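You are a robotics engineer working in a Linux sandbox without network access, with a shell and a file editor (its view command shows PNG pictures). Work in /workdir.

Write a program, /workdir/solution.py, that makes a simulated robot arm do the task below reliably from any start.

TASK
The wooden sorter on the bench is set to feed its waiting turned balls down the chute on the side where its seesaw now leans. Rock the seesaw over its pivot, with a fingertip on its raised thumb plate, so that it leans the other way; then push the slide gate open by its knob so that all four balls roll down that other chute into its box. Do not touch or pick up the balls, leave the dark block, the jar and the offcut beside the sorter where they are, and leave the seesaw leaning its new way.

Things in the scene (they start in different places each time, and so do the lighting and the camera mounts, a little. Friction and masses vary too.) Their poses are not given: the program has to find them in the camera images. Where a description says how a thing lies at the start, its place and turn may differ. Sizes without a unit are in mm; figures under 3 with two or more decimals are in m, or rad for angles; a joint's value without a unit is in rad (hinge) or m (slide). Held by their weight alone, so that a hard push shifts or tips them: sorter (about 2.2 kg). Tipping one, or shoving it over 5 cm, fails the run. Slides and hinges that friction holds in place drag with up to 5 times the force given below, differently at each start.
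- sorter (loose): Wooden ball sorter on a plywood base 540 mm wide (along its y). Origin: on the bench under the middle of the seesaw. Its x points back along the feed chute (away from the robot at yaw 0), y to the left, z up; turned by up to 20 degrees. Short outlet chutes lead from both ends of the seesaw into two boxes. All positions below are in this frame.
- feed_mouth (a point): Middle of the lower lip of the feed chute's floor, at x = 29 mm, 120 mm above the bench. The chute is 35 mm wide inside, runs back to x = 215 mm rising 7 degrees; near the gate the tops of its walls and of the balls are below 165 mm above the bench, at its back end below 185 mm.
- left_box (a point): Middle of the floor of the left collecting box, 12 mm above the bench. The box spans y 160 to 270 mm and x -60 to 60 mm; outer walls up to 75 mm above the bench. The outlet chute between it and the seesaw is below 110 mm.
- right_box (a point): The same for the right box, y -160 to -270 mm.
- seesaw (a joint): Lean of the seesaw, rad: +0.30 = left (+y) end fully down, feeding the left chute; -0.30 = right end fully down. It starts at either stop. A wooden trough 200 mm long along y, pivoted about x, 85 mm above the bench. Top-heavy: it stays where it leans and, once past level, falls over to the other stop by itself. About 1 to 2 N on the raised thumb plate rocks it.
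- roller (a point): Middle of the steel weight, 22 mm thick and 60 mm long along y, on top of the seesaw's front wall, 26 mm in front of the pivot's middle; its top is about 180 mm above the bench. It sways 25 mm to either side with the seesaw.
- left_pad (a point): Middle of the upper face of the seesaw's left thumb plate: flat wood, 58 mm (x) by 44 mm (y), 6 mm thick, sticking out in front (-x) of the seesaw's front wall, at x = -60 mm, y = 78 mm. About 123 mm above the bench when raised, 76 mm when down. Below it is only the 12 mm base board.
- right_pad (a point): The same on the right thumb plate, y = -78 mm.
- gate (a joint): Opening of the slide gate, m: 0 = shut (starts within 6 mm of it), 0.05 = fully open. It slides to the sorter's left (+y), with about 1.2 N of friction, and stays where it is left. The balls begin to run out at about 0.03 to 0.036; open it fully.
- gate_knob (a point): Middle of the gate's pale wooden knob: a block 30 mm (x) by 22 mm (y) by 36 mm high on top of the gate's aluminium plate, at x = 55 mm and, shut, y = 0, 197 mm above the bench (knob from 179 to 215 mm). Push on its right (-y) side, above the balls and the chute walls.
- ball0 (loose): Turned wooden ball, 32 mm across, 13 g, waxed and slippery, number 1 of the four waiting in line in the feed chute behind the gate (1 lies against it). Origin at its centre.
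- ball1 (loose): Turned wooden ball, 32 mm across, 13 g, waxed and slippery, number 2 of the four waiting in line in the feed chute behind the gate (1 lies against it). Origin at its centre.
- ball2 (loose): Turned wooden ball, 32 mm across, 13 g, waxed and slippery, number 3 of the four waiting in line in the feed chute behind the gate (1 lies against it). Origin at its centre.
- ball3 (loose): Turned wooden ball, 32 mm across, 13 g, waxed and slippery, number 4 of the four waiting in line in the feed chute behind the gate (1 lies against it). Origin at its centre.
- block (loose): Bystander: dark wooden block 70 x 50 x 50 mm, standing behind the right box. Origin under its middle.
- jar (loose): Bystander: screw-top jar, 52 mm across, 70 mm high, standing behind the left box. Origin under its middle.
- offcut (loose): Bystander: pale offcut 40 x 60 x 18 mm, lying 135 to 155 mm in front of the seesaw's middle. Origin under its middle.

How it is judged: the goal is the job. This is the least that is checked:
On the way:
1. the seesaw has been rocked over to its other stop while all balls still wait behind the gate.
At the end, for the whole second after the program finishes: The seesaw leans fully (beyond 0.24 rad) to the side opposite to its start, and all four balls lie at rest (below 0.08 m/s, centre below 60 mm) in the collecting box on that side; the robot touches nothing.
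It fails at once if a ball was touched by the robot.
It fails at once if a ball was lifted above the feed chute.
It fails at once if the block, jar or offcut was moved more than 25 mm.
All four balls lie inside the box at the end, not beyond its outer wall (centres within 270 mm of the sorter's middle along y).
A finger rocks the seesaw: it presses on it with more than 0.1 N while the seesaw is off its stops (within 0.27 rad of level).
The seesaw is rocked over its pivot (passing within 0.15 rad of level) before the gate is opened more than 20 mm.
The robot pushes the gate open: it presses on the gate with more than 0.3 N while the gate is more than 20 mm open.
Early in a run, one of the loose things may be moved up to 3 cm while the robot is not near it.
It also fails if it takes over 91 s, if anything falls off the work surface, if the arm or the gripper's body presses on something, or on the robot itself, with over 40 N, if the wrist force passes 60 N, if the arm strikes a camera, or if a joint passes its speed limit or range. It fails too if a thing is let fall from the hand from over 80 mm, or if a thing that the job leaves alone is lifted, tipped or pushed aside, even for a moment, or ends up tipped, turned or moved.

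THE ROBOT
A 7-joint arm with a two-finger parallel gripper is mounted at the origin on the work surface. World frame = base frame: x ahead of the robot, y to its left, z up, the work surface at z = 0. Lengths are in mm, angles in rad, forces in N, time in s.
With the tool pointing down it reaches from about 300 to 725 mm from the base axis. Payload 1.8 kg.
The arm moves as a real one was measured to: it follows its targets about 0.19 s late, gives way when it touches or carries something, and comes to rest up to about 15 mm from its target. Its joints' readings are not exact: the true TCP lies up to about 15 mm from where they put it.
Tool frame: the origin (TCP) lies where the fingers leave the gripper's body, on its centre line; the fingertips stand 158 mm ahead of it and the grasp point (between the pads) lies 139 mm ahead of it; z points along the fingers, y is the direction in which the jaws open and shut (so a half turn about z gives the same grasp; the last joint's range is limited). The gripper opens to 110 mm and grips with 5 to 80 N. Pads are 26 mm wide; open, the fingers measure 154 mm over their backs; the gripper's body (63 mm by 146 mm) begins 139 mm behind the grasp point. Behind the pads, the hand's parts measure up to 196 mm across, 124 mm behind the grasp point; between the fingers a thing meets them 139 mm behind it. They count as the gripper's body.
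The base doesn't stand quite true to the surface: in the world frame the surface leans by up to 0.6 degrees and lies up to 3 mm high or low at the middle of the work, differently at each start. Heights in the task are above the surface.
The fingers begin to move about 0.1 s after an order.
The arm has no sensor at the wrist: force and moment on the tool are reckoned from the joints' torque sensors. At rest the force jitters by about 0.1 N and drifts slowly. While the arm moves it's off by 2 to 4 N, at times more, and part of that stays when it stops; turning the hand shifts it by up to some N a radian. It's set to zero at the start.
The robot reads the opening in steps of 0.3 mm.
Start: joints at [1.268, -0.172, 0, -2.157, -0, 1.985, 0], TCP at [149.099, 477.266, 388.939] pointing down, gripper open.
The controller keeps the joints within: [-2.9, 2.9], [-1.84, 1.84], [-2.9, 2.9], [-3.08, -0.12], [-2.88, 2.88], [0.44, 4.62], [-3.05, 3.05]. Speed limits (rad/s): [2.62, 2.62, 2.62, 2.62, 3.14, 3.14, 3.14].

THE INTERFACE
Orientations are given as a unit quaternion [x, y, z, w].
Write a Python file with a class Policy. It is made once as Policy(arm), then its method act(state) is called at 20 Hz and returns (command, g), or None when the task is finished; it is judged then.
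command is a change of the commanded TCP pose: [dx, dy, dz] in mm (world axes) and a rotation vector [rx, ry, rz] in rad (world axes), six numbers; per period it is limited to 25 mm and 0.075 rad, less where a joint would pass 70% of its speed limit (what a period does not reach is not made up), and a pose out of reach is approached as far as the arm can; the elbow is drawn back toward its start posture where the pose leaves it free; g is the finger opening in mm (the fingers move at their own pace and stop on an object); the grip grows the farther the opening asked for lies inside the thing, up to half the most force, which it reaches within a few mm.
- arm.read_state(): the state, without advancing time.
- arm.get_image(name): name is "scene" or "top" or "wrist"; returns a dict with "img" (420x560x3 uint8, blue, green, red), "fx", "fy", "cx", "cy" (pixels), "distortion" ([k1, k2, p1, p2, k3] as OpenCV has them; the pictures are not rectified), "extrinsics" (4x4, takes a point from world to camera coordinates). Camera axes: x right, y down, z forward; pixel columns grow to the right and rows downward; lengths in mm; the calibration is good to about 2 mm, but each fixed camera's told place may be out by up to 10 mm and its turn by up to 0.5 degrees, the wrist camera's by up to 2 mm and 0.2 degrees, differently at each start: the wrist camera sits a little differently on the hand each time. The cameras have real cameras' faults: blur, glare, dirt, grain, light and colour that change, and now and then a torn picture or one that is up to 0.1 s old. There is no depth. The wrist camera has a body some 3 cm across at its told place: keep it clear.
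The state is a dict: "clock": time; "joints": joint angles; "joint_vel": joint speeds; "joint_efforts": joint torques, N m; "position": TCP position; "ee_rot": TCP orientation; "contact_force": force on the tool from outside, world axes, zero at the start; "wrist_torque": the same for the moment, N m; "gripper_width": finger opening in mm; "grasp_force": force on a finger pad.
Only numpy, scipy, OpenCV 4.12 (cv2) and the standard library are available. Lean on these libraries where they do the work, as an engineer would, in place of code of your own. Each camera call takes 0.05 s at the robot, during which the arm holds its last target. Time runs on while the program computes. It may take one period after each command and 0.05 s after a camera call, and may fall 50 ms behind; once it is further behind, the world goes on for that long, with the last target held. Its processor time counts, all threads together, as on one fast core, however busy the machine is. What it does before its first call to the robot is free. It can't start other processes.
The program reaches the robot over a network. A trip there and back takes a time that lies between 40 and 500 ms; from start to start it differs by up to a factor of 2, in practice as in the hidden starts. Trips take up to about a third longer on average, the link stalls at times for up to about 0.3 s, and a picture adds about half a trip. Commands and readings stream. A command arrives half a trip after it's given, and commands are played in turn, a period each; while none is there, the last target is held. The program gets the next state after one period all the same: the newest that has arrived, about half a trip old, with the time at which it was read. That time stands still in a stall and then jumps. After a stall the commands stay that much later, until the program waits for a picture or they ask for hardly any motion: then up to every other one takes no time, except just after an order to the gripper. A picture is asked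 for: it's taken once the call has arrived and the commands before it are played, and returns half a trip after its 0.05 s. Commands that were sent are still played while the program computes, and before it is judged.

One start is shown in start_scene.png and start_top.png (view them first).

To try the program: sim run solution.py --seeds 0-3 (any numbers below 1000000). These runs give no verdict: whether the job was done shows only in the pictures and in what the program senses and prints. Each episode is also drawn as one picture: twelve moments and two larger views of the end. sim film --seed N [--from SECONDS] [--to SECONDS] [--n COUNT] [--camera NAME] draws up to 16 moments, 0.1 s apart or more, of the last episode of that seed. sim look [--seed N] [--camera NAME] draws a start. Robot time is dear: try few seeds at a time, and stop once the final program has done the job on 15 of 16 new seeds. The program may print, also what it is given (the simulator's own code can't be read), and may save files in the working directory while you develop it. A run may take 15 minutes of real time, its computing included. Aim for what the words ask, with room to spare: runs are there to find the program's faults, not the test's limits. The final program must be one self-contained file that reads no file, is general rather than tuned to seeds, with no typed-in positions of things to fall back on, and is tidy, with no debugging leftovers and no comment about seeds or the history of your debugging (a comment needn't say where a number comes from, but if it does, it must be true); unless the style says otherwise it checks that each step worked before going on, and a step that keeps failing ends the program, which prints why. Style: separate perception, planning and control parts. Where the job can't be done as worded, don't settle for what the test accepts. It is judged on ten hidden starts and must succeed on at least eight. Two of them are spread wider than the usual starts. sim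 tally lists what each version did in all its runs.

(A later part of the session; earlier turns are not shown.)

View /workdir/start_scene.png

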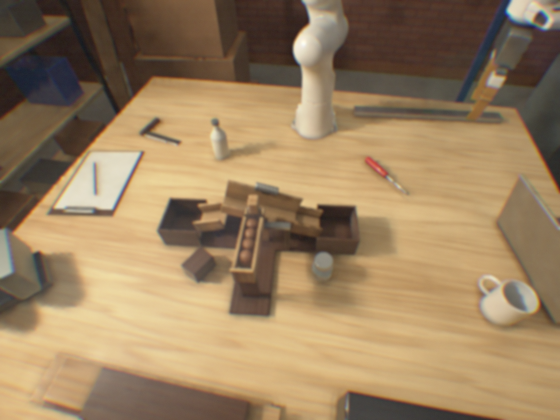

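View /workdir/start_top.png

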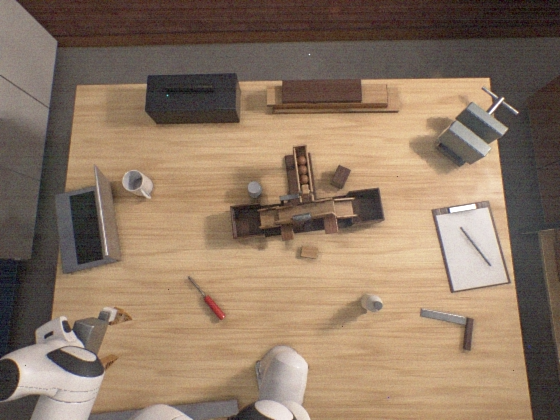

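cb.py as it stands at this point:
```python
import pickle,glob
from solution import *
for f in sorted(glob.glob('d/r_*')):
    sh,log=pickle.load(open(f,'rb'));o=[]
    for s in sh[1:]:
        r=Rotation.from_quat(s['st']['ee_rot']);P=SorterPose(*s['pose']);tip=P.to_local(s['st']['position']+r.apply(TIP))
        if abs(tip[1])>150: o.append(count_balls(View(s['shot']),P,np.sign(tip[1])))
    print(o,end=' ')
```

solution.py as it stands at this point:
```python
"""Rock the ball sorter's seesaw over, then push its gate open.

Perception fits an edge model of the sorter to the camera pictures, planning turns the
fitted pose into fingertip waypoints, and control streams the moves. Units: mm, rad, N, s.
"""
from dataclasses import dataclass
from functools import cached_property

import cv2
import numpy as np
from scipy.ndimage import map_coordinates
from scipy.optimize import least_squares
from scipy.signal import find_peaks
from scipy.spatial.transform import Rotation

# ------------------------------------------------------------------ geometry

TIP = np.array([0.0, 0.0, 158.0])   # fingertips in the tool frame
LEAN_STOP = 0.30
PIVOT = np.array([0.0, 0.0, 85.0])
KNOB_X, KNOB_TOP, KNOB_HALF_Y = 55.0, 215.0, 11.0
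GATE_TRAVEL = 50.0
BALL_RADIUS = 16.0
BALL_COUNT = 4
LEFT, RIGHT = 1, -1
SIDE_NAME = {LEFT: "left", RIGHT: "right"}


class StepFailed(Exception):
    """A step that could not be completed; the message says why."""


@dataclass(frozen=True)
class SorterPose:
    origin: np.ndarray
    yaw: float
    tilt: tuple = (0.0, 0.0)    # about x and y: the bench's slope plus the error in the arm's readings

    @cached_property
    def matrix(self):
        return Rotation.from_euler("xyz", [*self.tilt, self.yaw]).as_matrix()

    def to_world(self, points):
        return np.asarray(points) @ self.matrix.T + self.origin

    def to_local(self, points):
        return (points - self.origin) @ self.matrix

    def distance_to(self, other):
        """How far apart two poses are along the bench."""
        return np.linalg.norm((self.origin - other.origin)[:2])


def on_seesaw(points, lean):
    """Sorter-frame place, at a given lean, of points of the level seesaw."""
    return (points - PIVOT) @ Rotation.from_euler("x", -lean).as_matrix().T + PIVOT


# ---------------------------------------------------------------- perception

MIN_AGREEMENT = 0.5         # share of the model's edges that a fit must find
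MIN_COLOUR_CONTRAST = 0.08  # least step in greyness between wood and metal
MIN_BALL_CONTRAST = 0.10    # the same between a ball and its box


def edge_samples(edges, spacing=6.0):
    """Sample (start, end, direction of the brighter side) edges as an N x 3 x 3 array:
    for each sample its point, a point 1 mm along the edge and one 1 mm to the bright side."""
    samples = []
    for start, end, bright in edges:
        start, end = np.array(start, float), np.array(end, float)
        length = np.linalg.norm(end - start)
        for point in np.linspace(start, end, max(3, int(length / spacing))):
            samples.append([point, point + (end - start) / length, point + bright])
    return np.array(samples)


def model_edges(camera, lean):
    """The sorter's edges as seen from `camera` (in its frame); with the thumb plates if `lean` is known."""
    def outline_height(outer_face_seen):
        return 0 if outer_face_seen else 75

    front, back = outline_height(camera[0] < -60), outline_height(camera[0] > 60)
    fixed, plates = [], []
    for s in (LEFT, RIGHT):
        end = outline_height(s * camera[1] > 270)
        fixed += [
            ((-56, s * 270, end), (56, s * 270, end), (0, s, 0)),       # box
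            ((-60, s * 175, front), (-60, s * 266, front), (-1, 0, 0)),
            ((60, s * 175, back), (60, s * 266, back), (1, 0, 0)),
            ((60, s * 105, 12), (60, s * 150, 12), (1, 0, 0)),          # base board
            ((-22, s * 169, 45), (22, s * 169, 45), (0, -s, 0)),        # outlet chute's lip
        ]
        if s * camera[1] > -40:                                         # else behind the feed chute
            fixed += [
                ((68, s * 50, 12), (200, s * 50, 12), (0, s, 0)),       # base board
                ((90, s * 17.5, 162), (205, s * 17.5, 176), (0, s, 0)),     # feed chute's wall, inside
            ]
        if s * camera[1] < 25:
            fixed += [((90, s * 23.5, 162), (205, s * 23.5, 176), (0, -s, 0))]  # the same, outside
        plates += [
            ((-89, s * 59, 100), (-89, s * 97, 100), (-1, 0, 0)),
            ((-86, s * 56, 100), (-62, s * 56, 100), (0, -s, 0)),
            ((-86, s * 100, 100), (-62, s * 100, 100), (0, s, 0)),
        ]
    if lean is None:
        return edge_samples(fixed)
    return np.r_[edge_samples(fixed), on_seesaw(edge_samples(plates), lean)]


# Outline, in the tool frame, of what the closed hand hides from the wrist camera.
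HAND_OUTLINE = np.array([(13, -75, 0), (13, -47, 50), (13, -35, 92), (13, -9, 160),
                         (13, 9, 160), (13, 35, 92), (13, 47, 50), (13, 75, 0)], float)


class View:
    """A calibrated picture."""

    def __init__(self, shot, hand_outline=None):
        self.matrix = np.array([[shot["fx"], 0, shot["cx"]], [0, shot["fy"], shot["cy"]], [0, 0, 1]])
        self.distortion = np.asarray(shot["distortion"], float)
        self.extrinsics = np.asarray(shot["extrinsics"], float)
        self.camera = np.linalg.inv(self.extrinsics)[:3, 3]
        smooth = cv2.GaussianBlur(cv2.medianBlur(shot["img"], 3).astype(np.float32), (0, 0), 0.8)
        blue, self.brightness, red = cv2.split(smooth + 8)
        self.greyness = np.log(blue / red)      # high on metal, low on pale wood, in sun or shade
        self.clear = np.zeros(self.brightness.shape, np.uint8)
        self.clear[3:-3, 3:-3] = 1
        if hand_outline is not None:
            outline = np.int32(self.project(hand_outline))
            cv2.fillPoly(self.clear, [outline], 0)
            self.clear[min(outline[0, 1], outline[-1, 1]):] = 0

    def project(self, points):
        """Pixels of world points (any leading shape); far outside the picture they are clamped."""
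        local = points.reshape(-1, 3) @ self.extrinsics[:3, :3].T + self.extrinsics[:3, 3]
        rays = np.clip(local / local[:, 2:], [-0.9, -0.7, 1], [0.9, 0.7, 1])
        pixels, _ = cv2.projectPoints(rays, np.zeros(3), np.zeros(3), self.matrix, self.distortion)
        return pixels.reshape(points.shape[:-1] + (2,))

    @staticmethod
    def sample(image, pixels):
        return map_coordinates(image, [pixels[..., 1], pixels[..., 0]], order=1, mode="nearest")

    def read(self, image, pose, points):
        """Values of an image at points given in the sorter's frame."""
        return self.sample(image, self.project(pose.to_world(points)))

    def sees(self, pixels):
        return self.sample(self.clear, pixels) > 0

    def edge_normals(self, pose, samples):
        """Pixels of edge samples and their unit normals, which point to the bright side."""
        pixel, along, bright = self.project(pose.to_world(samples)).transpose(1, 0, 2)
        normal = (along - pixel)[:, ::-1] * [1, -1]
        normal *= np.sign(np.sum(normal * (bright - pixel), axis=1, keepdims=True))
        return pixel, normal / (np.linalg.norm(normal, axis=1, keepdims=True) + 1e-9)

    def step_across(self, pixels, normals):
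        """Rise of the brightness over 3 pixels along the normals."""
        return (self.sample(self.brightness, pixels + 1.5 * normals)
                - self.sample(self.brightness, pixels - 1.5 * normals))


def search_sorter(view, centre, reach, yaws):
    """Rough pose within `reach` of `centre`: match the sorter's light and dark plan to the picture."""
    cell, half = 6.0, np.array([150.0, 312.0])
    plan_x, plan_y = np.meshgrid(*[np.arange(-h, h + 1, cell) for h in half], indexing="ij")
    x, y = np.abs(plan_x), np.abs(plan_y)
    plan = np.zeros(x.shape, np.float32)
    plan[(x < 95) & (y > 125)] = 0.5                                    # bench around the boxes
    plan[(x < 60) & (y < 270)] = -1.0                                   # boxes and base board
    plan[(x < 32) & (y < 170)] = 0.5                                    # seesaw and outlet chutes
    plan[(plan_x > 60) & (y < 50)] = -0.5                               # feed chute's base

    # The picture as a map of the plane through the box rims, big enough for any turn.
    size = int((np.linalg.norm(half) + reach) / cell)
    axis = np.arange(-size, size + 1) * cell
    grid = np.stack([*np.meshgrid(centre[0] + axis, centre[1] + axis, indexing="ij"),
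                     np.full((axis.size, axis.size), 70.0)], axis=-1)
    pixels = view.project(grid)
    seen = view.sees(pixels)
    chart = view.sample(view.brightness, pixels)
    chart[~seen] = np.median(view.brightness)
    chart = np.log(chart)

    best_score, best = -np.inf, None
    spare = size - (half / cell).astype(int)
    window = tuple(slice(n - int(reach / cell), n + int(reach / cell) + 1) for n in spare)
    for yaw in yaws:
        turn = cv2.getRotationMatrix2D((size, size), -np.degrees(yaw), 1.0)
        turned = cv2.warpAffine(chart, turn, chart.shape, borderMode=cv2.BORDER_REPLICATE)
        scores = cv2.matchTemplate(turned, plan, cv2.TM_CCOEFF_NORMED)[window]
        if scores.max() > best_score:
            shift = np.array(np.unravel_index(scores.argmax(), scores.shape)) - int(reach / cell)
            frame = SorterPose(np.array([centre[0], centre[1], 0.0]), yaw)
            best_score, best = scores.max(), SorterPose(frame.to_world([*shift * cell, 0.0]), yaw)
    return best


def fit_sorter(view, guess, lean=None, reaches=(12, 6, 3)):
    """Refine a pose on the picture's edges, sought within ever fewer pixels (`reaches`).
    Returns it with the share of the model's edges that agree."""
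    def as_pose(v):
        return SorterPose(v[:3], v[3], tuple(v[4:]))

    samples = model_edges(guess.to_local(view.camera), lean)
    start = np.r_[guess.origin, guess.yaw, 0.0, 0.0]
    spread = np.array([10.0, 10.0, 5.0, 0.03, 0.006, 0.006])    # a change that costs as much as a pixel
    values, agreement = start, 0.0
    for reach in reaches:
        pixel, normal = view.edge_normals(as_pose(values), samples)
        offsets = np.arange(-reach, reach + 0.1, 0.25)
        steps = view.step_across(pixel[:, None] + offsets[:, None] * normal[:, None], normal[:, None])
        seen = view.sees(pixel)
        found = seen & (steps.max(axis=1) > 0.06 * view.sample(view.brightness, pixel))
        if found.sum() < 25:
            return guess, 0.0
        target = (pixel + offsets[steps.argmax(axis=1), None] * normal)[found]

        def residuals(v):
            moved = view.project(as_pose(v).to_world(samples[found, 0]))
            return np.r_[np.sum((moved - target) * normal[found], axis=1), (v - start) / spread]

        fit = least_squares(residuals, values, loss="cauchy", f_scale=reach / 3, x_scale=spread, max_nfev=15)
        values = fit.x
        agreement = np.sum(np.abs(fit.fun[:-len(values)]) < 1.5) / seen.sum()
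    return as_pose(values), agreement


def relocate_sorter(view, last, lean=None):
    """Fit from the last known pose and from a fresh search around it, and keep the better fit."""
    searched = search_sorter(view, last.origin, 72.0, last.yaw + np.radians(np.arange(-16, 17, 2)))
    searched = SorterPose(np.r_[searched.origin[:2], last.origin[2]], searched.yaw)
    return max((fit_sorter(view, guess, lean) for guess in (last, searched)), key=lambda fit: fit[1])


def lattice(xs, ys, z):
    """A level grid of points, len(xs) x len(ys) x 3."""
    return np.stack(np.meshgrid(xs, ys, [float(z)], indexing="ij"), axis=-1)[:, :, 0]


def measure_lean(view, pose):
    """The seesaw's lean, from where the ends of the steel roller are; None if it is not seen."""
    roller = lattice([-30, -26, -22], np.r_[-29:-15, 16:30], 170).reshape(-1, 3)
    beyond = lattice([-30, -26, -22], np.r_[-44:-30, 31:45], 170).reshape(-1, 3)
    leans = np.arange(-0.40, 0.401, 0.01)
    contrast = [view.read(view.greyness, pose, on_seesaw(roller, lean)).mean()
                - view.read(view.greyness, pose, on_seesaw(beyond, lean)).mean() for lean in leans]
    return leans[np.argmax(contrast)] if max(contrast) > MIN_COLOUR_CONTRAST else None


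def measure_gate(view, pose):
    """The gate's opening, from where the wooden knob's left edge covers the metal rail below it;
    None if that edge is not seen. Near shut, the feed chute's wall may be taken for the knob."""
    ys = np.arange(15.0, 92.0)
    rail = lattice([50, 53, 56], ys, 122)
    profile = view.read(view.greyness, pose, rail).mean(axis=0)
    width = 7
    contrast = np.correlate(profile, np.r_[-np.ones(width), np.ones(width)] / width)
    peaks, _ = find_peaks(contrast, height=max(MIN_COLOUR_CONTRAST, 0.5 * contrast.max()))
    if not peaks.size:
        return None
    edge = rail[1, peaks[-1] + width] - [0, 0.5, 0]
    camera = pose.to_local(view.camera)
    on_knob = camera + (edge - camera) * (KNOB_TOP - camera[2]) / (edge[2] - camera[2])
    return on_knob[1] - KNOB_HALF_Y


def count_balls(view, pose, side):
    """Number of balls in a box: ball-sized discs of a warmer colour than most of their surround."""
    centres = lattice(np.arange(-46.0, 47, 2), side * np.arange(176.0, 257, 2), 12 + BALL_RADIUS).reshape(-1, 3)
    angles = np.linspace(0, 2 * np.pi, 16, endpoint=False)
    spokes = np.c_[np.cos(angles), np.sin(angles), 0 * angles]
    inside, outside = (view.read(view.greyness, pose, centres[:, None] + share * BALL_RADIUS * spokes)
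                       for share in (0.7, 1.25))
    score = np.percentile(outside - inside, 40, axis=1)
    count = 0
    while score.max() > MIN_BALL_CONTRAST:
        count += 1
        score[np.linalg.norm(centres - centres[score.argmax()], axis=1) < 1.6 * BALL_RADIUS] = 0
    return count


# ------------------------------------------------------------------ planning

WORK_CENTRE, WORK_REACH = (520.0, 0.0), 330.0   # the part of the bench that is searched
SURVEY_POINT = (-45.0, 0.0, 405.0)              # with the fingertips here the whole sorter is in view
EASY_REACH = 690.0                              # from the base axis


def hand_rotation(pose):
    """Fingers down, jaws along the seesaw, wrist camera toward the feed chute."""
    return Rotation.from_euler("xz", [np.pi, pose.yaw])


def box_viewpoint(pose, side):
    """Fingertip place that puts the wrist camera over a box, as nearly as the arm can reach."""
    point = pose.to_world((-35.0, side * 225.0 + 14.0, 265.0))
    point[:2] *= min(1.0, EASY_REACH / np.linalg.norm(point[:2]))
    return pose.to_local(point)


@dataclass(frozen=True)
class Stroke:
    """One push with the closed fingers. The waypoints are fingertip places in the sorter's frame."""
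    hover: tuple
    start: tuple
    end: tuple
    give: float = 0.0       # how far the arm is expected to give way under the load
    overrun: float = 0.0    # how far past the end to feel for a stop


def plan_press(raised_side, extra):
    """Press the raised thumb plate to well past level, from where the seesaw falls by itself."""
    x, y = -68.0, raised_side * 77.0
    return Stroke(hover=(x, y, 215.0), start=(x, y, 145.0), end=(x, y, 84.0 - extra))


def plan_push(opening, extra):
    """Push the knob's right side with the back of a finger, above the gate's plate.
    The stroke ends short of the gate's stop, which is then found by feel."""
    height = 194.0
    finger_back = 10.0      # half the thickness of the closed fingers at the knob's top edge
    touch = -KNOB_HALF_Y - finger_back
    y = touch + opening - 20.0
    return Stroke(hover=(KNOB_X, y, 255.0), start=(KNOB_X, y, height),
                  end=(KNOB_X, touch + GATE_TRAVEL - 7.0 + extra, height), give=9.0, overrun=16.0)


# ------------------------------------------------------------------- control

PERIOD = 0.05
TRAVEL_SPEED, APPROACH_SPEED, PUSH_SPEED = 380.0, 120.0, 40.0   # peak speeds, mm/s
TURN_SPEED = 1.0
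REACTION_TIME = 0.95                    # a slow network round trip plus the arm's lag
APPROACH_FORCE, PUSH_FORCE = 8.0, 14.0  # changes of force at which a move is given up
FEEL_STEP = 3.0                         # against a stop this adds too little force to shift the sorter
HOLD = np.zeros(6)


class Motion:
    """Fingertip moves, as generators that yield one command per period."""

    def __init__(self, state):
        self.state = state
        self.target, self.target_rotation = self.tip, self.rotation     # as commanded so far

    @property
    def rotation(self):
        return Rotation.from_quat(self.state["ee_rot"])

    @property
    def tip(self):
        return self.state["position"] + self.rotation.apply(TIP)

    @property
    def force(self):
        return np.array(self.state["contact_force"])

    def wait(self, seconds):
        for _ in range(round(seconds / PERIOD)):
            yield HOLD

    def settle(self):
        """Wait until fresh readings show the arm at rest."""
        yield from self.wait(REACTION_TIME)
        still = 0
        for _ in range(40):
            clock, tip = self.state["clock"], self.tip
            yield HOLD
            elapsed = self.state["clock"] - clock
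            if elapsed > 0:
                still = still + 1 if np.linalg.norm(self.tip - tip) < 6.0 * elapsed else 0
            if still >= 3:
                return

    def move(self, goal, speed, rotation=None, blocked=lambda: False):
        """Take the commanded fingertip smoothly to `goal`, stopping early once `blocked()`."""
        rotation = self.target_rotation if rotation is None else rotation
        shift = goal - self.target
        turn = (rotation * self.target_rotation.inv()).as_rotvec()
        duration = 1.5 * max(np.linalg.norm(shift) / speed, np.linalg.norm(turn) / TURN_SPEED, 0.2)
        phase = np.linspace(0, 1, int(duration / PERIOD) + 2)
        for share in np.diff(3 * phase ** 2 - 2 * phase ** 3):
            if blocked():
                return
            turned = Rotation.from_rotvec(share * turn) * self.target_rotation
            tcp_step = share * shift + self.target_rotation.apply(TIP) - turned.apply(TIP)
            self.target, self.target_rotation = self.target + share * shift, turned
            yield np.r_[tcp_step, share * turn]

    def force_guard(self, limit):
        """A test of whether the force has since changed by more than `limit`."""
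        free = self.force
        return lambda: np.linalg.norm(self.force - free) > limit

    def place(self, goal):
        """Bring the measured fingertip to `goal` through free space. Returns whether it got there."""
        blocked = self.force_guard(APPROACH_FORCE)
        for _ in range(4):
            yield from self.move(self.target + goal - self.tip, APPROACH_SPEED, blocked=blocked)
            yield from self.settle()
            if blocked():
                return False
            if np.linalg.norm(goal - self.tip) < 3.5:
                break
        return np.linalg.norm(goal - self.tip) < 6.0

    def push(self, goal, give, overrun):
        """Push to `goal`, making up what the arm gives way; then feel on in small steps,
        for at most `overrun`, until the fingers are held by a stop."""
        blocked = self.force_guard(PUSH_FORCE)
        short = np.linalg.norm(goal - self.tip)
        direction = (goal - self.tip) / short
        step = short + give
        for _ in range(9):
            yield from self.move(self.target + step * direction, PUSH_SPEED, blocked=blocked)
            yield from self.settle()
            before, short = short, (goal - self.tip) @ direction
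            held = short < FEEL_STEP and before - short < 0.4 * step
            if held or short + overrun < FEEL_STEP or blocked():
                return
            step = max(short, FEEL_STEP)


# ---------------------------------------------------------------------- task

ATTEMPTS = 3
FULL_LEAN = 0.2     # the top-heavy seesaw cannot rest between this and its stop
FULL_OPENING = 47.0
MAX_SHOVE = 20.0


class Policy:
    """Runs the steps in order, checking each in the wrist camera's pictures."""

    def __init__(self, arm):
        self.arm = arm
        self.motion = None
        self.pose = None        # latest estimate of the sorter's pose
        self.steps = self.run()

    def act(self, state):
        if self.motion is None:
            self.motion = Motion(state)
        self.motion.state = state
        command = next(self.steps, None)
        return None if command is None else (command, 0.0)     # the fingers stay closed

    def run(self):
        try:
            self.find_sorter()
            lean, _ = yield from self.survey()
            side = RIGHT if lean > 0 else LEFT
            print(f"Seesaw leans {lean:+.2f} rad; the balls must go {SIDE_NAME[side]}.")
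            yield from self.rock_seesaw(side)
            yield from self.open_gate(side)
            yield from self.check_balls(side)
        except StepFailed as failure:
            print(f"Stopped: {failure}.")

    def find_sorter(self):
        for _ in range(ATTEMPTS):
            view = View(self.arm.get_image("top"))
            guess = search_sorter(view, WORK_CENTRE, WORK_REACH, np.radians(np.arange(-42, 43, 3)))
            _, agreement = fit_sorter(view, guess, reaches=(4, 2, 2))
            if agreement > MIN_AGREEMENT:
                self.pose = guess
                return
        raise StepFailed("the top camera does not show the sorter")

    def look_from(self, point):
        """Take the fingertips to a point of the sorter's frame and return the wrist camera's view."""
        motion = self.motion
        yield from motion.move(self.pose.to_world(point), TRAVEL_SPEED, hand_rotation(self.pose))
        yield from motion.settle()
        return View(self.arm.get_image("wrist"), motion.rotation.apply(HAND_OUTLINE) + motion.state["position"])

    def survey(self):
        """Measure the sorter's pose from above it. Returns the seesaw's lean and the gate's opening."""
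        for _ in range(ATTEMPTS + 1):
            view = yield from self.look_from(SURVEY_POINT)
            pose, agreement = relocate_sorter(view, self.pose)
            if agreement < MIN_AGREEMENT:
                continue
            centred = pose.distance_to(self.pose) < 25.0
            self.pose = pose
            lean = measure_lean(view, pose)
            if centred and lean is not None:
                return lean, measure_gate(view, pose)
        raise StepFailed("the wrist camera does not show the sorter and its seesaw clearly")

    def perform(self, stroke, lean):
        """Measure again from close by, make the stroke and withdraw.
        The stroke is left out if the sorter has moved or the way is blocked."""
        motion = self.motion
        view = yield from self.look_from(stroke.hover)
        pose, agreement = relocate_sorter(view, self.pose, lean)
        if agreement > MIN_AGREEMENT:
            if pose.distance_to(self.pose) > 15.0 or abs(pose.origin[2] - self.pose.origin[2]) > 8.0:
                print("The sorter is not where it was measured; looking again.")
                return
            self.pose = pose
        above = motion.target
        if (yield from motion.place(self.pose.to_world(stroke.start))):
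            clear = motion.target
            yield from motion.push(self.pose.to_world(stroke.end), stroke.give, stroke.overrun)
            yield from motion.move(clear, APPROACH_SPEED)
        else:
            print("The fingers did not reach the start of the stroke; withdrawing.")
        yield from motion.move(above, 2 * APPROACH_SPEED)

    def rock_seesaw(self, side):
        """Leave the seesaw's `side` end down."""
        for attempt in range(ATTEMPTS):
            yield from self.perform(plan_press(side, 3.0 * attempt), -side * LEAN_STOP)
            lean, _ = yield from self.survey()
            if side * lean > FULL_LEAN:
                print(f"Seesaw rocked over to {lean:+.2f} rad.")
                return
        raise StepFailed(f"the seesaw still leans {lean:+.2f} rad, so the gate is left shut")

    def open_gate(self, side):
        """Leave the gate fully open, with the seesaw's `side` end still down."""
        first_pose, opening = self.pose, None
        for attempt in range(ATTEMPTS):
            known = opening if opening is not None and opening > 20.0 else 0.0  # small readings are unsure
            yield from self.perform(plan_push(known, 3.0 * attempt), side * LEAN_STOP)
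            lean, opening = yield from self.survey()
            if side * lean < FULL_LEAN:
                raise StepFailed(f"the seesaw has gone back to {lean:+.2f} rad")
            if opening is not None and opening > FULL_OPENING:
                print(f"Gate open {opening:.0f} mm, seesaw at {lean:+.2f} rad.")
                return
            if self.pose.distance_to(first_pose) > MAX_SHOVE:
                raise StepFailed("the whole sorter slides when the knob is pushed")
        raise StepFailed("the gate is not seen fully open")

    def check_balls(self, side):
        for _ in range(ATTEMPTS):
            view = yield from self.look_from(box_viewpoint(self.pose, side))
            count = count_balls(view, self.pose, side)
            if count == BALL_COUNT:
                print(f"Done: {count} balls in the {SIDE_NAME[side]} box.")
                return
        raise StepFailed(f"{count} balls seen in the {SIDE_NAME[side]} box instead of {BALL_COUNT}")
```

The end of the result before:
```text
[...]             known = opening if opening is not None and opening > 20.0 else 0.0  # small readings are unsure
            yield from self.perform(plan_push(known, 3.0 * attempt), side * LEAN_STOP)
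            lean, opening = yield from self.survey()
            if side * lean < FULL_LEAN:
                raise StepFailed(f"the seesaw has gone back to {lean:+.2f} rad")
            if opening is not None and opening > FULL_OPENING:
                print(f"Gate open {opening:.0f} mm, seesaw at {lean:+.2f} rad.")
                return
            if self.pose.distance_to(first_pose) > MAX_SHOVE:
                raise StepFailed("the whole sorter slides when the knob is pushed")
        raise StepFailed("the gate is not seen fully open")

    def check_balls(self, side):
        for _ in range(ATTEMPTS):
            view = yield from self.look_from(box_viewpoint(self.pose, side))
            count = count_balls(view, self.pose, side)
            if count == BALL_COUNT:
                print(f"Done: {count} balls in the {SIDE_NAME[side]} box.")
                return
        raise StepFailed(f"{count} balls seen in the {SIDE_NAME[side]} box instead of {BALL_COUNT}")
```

```bash
cd /workdir; cat > cb.py <<'E'
import pickle,glob,sys
from solution import *
ims=[]
for f in sorted(glob.glob('d/r_*')):
    sh,log=pickle.load(open(f,'rb'))
    for s in sh[1:]:
        r=Rotation.from_quat(s['st']['ee_rot']);P=SorterPose(*s['pose']);tip=P.to_local(s['st']['position']+r.apply(TIP))
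        if abs(tip[1])<150: continue
        view=View(s['shot']);side=np.sign(tip[1])
        centres = lattice(np.arange(-46.0, 47, 2), side * np.arange(176.0, 257, 2), 28).reshape(-1, 3)
        a= np.linspace(0, 2 * np.pi, 16, endpoint=False);sp = np.c_[np.cos(a), np.sin(a), 0 * a]
        i,o=(view.read(view.greyness,P,centres[:, None]+k*16*sp) for k in (0.7, 1.25))
        sc=np.percentile(o-i,40,axis=1);im=cv2.resize(s['shot']['img'],None,fx=2,fy=2)
        for k in range(5):
            c=centres[sc.argmax()];q=np.int32(view.project(P.to_world(c))*2);cv2.putText(im,'%d'%(sc.max()*100),tuple(q+[-10,5]),0,.5,(0,255,0))
            sc[np.linalg.norm(centres-c,axis=1)<25.6]=0
        ims.append(im[40:420,380:760])
while len(ims)%4: ims.append(ims[0]*0)
cv2.imwrite('m.png',np.vstack([np.hstack(ims[i:i+4]) for i in range(0,len(ims),4)]))
E
python3 cb.py
```

View /workdir/m.png

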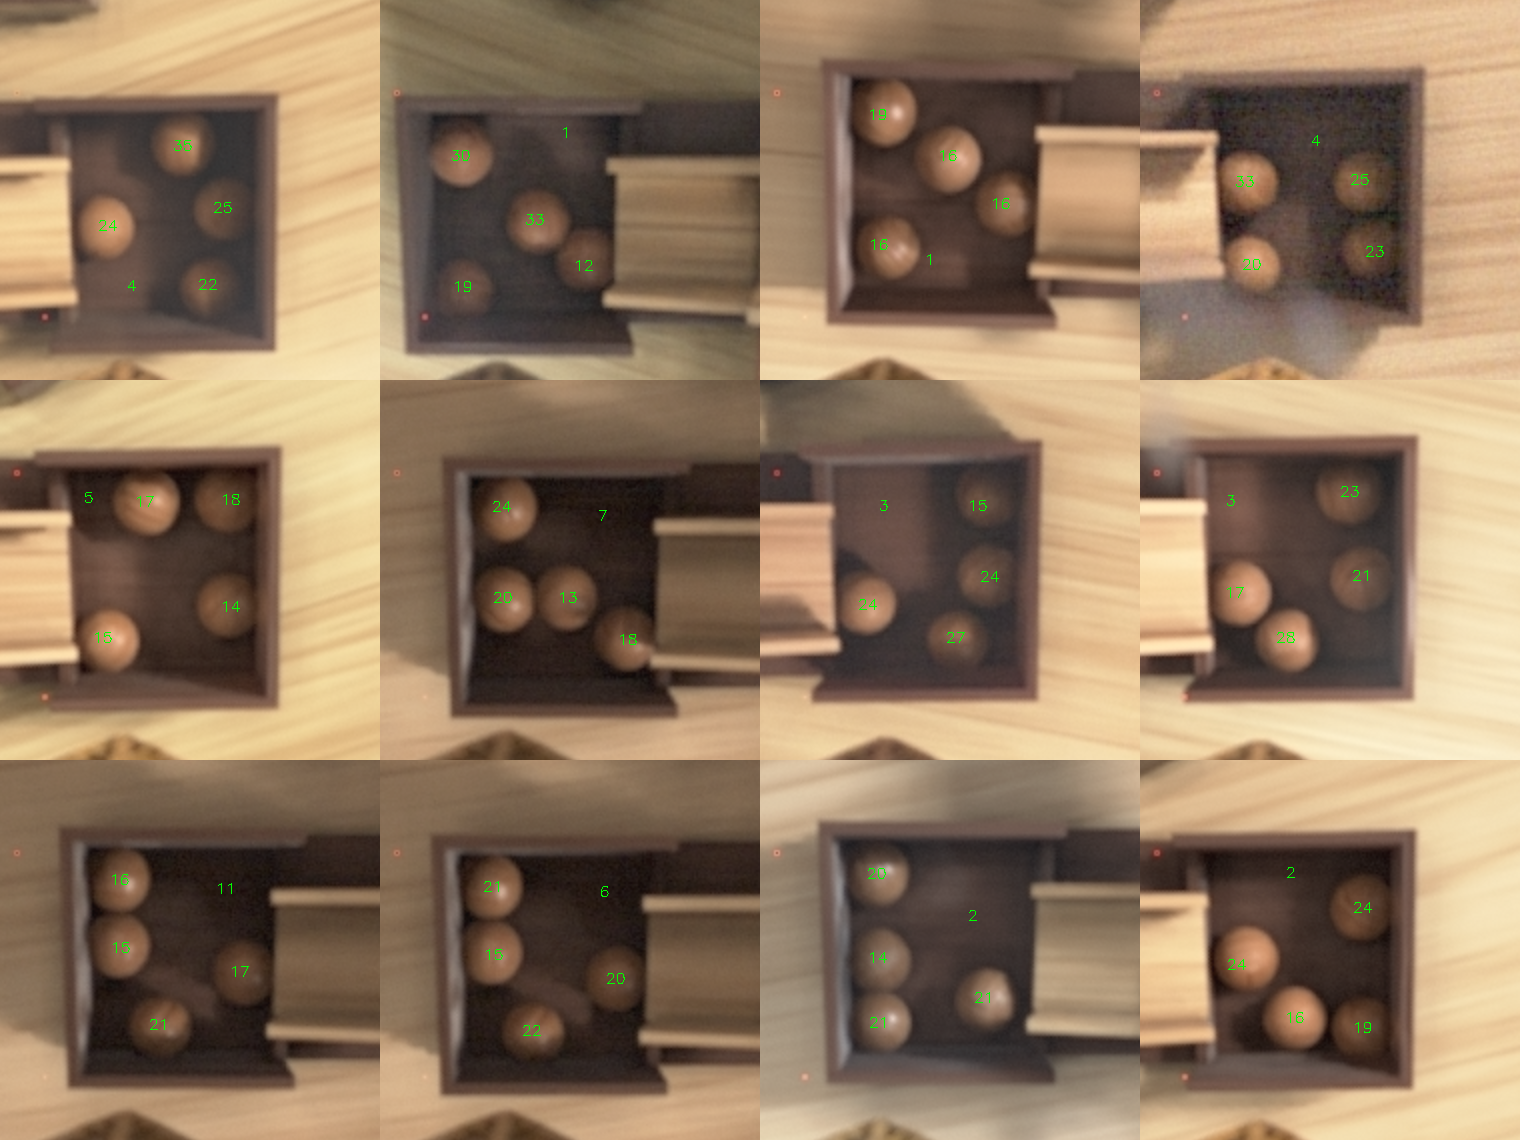

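```bash
cd /workdir; python3 - <<'E'
s=open('solution.py').read()
a=s.index('def count_balls');b=s.index('    count = 0\n    while')
s=s[:a]+'''def count_balls(view, pose, side):
    """Number of balls in a box: ball-sized discs lighter and less grey than most of their surround."""
    centres = lattice(np.arange(-46, 47, 2), side * np.arange(176, 257, 2), 12 + BALL_RADIUS).reshape(-1, 3)
    angles = np.linspace(0, 2 * np.pi, 16, endpoint=False)
    spokes = BALL_RADIUS * np.c_[np.cos(angles), np.sin(angles), 0 * angles]
    inside, outside = (view.project(pose.to_world(centres[:, None] + k * spokes)) for k in (0.7, 1.25))
    lighter = np.median(view.sample(view.brightness, inside) / view.sample(view.brightness, outside), axis=1)
    warmer = np.percentile(view.sample(view.greyness, outside) - view.sample(view.greyness, inside), 40, axis=1)
    score = np.where(lighter > 1.05, warmer, 0.0)
'''+s[b:]
s=s.replace("MIN_BALL_CONTRAST = 0.10    # the same between a ball and its box\n","").replace("MIN_BALL_CONTRAST","MIN_COLOUR_CONTRAST").replace("# least step in greyness between wood and metal","# least step in greyness that counts as a change of material")
open('solution.py','w').write(s)
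E
python3 - <<'E'
import pickle,glob
from solution import *
for f in sorted(glob.glob('d/r_*')):
    sh,log=pickle.load(open(f,'rb'));o=[];e=[]
    for s in sh[1:]:
        r=Rotation.from_quat(s['st']['ee_rot']);P=SorterPose(*s['pose']);tip=P.to_local(s['st']['position']+r.apply(TIP))
        if abs(tip[1])>150: o.append(count_balls(View(s['shot']),P,np.sign(tip[1])))
    s=sh[2 if sh[2]['st']['position'][2]>500 else 3];P=SorterPose(*s['pose'])
    print(o,[count_balls(View(s['shot']),P,k) for k in(1,-1)],end='; ')
E
echo; sim run solution.py --seeds 100-105
```

```text
[4] [0, 0]; [4] [0, 0]; [4] [0, 0]; [4] [0, 0]; [4] [0, 0]; [4] [0, 0]; [4] [0, 0]; [4] [0, 0]; [4, 4] [0, 0]; [4] [0, 0]; [4] [0, 0]; 
seed 100: ran (37.77 s)
  peaks (forces smoothed over 0.04 s; joint_speed as a share of its limit): {'wrist_N': 4.7, 'joint_speed': 0.41}
  printed:
    Seesaw leans +0.33 rad; the balls must go right.
    Seesaw rocked over to -0.33 rad.
    Gate open 50 mm, seesaw at -0.33 rad.
    Done: 4 balls in the right box.
seed 101: ran (37.33 s, 0.06 s of it while the program computed)
  peaks (forces smoothed over 0.04 s; joint_speed as a share of its limit): {'wrist_N': 4.53, 'joint_speed': 0.36}
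  printed:
    Seesaw leans -0.33 rad; the balls must go left.
    Seesaw rocked over to +0.32 rad.
    Gate open 50 mm, seesaw at +0.31 rad.
    Done: 4 balls in the left box.
seed 102: ran (39.16 s, 0.07 s of it while the program computed)
  peaks (forces smoothed over 0.04 s; joint_speed as a share of its limit): {'wrist_N': 6.48, 'joint_speed': 0.4}
  printed:
    Seesaw leans +0.32 rad; the balls must go right.
    Seesaw rocked over to -0.32 rad.
    Gate open 50 mm, seesaw at -0.33 rad.
    Done: 4 balls in the right box.
seed 103: ran (39.76 s, 0.12 s of it while the program computed)
  peaks (forces smoothed over 0.04 s; joint_speed as a share of its limit): {'wrist_N': 4.87, 'joint_speed': 0.31}
  printed:
    Seesaw leans +0.32 rad; the balls must go right.
    Seesaw rocked over to -0.33 rad.
    Gate open 50 mm, seesaw at -0.32 rad.
    Done: 4 balls in the right box.
seed 104: ran (39.43 s, 0.05 s of it while the program computed)
  peaks (forces smoothed over 0.04 s; joint_speed as a share of its limit): {'wrist_N': 6.9, 'joint_speed': 0.32}
  printed:
    Seesaw leans -0.33 rad; the balls must go left.
    Seesaw rocked over to +0.33 rad.
    Gate open 52 mm, seesaw at +0.32 rad.
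    Done: 4 balls in the left box.
seed 105: ran (36.39 s)
  peaks (forces smoothed over 0.04 s; joint_speed as a share of its limit): {'wrist_N': 5.94, 'joint_speed': 0.31}
  printed:
    Seesaw leans -0.33 rad; the balls must go left.
    Seesaw rocked over to +0.33 rad.
    Gate open 53 mm, seesaw at +0.33 rad.
    Done: 4 balls in the left box.
seed 100 drawn, picture: /workdir/pics/film_19_100.png
seed 101 drawn, picture: /workdir/pics/film_19_101.png
seed 102 drawn, picture: /workdir/pics/film_19_102.png
seed 103 drawn, picture: /workdir/pics/film_19_103.png
seed 104 drawn, picture: /workdir/pics/film_19_104.png
seed 105 drawn, picture: /workdir/pics/film_19_105.png
6 run
```

View /workdir/pics/film_19_104.png

```bash
cd /workdir; sim run solution.py --seeds 106-110 | grep -v drawn
```

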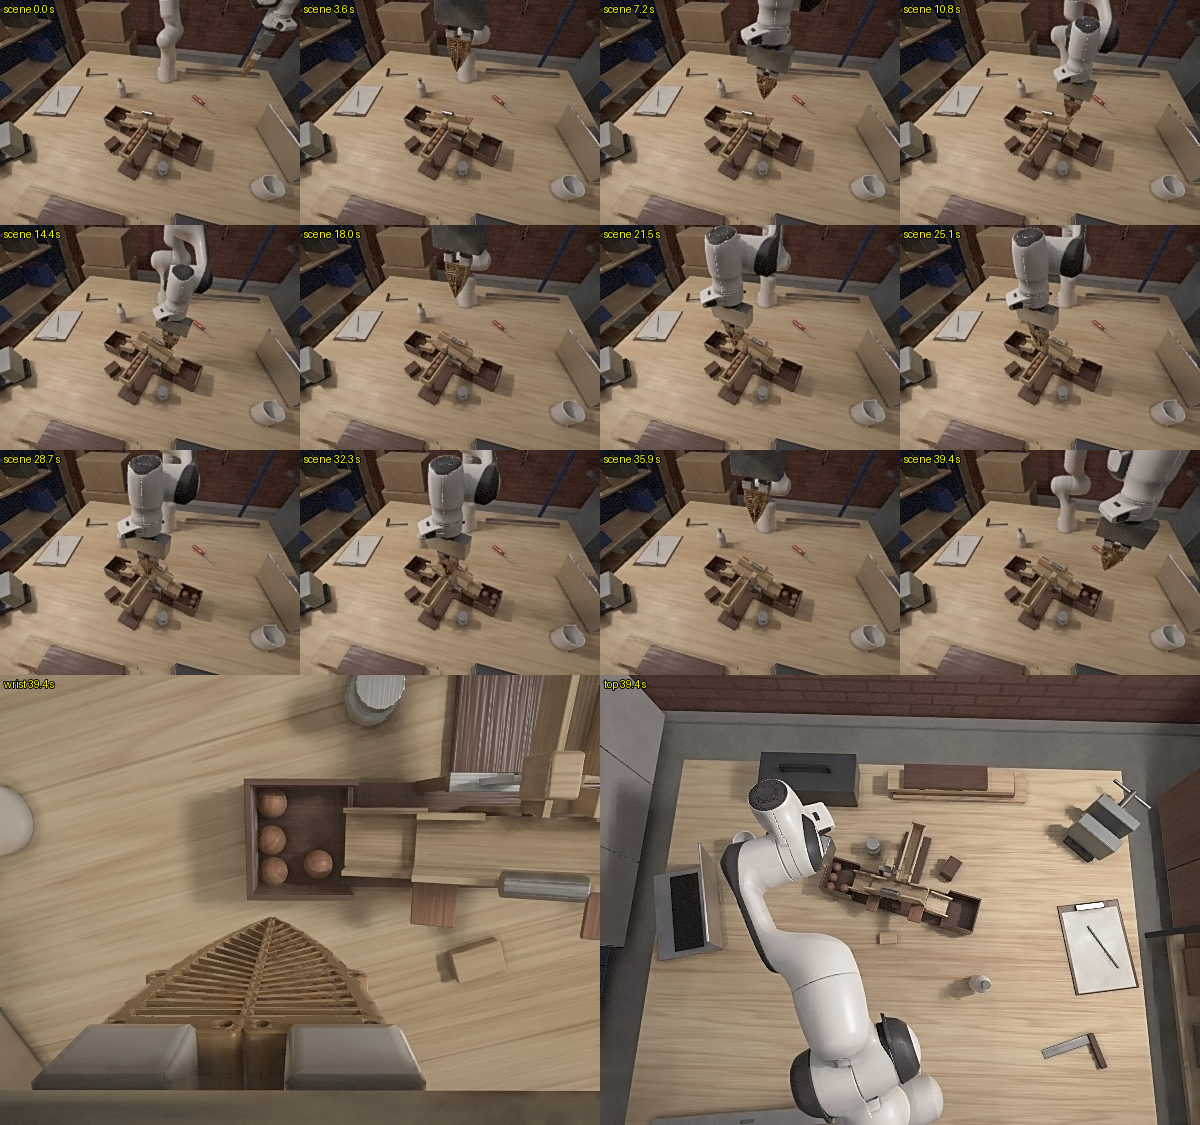

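```text
seed 106: ran (35.19 s, 0.05 s of it while the program computed)
  peaks (forces smoothed over 0.04 s; joint_speed as a share of its limit): {'wrist_N': 3.56, 'joint_speed': 0.34}
  printed:
    Seesaw leans +0.33 rad; the balls must go right.
    Seesaw rocked over to -0.32 rad.
    Gate open 51 mm, seesaw at -0.32 rad.
    Done: 4 balls in the right box.
seed 107: ran (39.15 s)
  peaks (forces smoothed over 0.04 s; joint_speed as a share of its limit): {'wrist_N': 6.77, 'joint_speed': 0.34}
  printed:
    Seesaw leans -0.33 rad; the balls must go left.
    Seesaw rocked over to +0.32 rad.
    Gate open 50 mm, seesaw at +0.32 rad.
    Done: 4 balls in the left box.
seed 108: ran (39.03 s, 0.05 s of it while the program computed)
  peaks (forces smoothed over 0.04 s; joint_speed as a share of its limit): {'wrist_N': 5.65, 'joint_speed': 0.29}
  printed:
    Seesaw leans -0.33 rad; the balls must go left.
    Seesaw rocked over to +0.32 rad.
    Gate open 49 mm, seesaw at +0.32 rad.
    Done: 4 balls in the left box.
seed 109: ran (41.49 s)
  peaks (forces smoothed over 0.04 s; joint_speed as a share of its limit): {'wrist_N': 5.33, 'joint_speed': 0.4}
  printed:
    Seesaw leans +0.32 rad; the balls must go right.
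    Seesaw rocked over to -0.32 rad.
    Gate open 50 mm, seesaw at -0.32 rad.
    Done: 4 balls in the right box.
seed 110: ran (40.15 s)
  peaks (forces smoothed over 0.04 s; joint_speed as a share of its limit): {'wrist_N': 5.09, 'joint_speed': 0.35}
  printed:
    Seesaw leans -0.33 rad; the balls must go left.
    Seesaw rocked over to +0.31 rad.
    Gate open 50 mm, seesaw at +0.32 rad.
    Done: 4 balls in the left box.
5 run
```

```bash
cd /workdir; sim run solution.py --seeds 111-115 | grep -v drawn; python3 - <<'E'
import cv2,glob,numpy as np
t=[]
for s in range(100,116):
    im=cv2.imread(glob.glob(f'pics/film_*_{s}.png')[0])
    z=lambda a:cv2.resize(a,(330,225),interpolation=cv2.INTER_CUBIC)
    x=np.hstack([z(im[75:215,55:260]),z(im[525:665,955:1160]),cv2.resize(im[675:975,100:560],(330,225))]);cv2.putText(x,str(s),(3,18),0,.6,(0,255,0),2);t.append(x)
cv2.imwrite('m.png',np.vstack([np.hstack(t[i:i+2]) for i in range(0,16,2)]))
E
sim tally
```

View /workdir/m.png

```text
seed 111: ran (40.52 s, 0.11 s of it while the program computed)
  peaks (forces smoothed over 0.04 s; joint_speed as a share of its limit): {'wrist_N': 7.47, 'joint_speed': 0.32}
  printed:
    Seesaw leans +0.32 rad; the balls must go right.
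    Seesaw rocked over to -0.32 rad.
    Gate open 51 mm, seesaw at -0.32 rad.
    Done: 4 balls in the right box.
seed 112: ran (40.61 s, 0.12 s of it while the program computed)
  peaks (forces smoothed over 0.04 s; joint_speed as a share of its limit): {'wrist_N': 6.22, 'joint_speed': 0.28}
  printed:
    Seesaw leans -0.33 rad; the balls must go left.
    Seesaw rocked over to +0.32 rad.
    Gate open 50 mm, seesaw at +0.32 rad.
    Done: 4 balls in the left box.
seed 113: ran (38.05 s, 0.16 s of it while the program computed)
  peaks (forces smoothed over 0.04 s; joint_speed as a share of its limit): {'wrist_N': 5.78, 'joint_speed': 0.37}
  printed:
    Seesaw leans -0.33 rad; the balls must go left.
    Seesaw rocked over to +0.33 rad.
    Gate open 50 mm, seesaw at +0.33 rad.
    Done: 4 balls in the left box.
seed 114: ran (39.03 s, 0.24 s of it while the program computed)
  peaks (forces smoothed over 0.04 s; joint_speed as a share of its limit): {'wrist_N': 5.3, 'joint_speed': 0.27}
  printed:
    Seesaw leans +0.34 rad; the balls must go right.
    Seesaw rocked over to -0.32 rad.
    Gate open 51 mm, seesaw at -0.32 rad.
    Done: 4 balls in the right box.
seed 115: ran (35.08 s, 0.05 s of it while the program computed)
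  peaks (forces smoothed over 0.04 s; joint_speed as a share of its limit): {'wrist_N': 5.48, 'joint_speed': 0.37}
  printed:
    Seesaw leans -0.33 rad; the balls must go left.
    Seesaw rocked over to +0.32 rad.
    Gate open 50 mm, seesaw at +0.32 rad.
    Done: 4 balls in the left box.
5 run
version 1, probe0.py: 1 runs, on seeds 1; peak wrist force 0 N, highest fall 0 mm, largest shift of a thing to be left alone 0 mm
version 2, probe1.py: 1 runs, on seeds 1; peak wrist force 2 N, highest fall 0 mm, largest shift of a thing to be left alone 0 mm
version 3, dev.py: 2 runs, on seeds 1-2; peak wrist force 8 N, highest fall 24 mm, largest shift of a thing to be left alone 0 mm
version 4, dev.py: 4 runs, on seeds 3-6; peak wrist force 12 N, highest fall 24 mm, largest shift of a thing to be left alone 0 mm
version 5, dev.py: 4 runs, on seeds 5,7-9; peak wrist force 8 N, highest fall 24 mm, largest shift of a thing to be left alone 0 mm
version 6, dev.py: 1 runs, on seeds 10; peak wrist force 6 N, highest fall 19 mm, largest shift of a thing to be left alone 0 mm
version 7, solution.py as it stands: 16 runs, on seeds 100-115; peak wrist force 8 N, highest fall 24 mm, largest shift of a thing to be left alone 0 mm
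```

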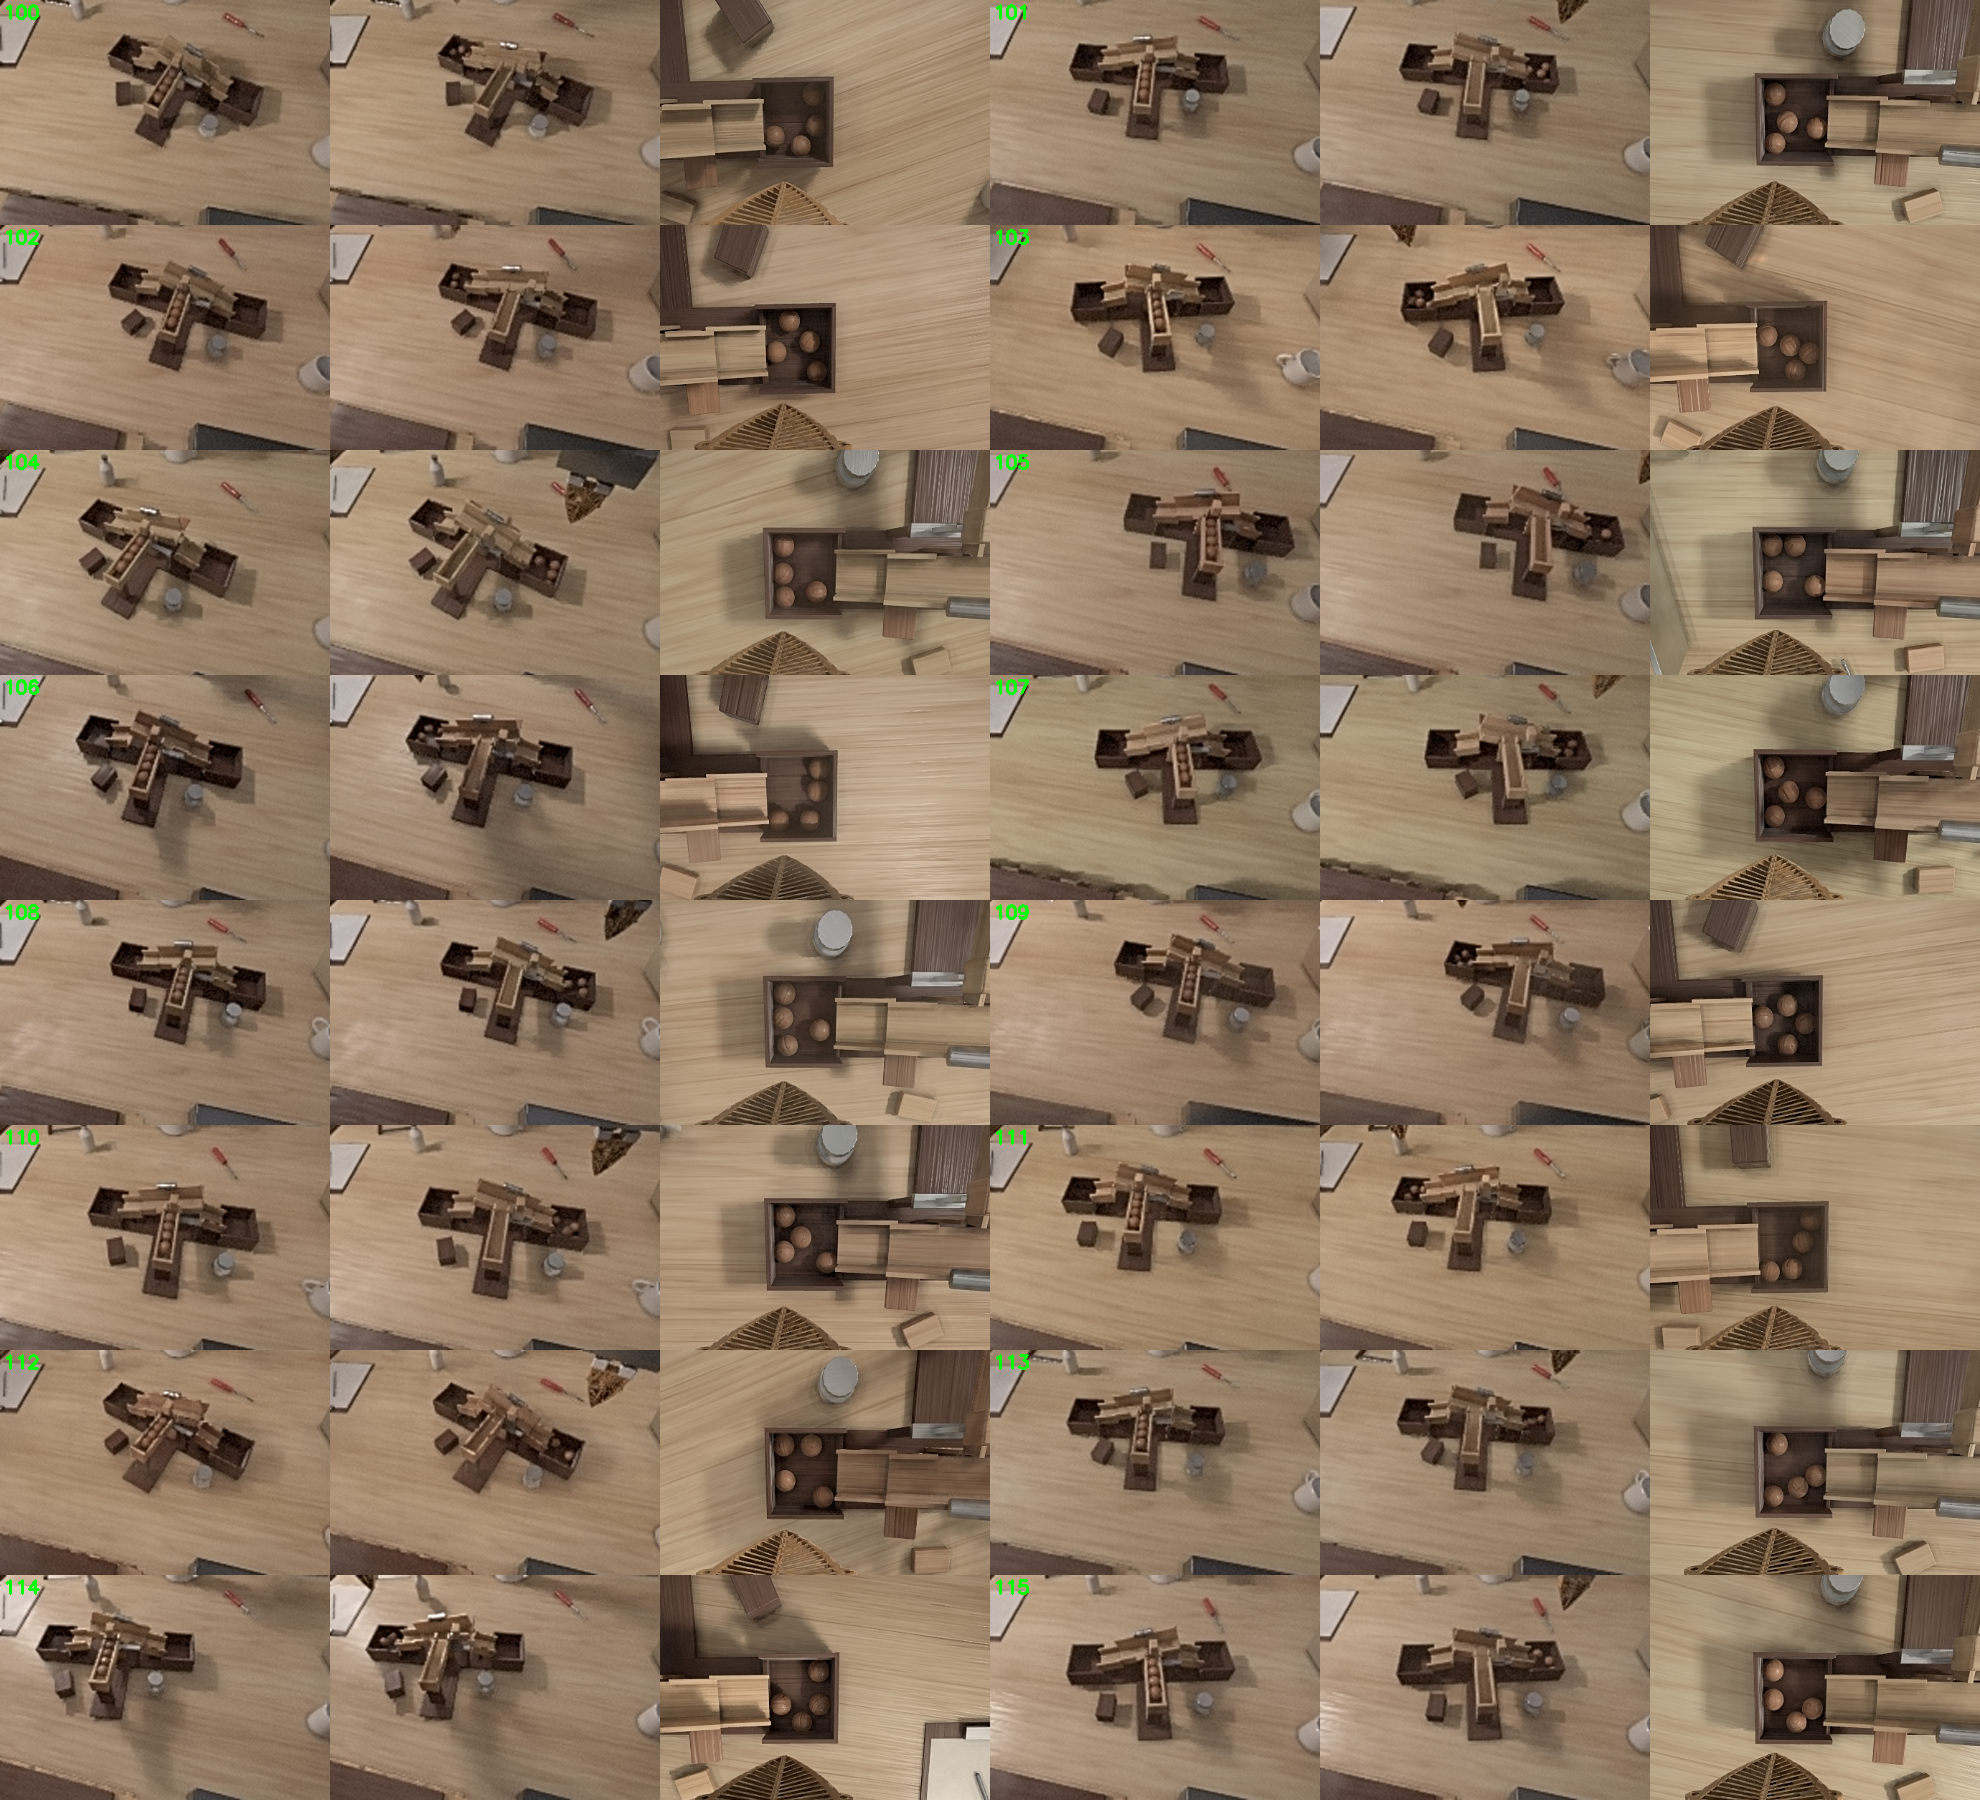

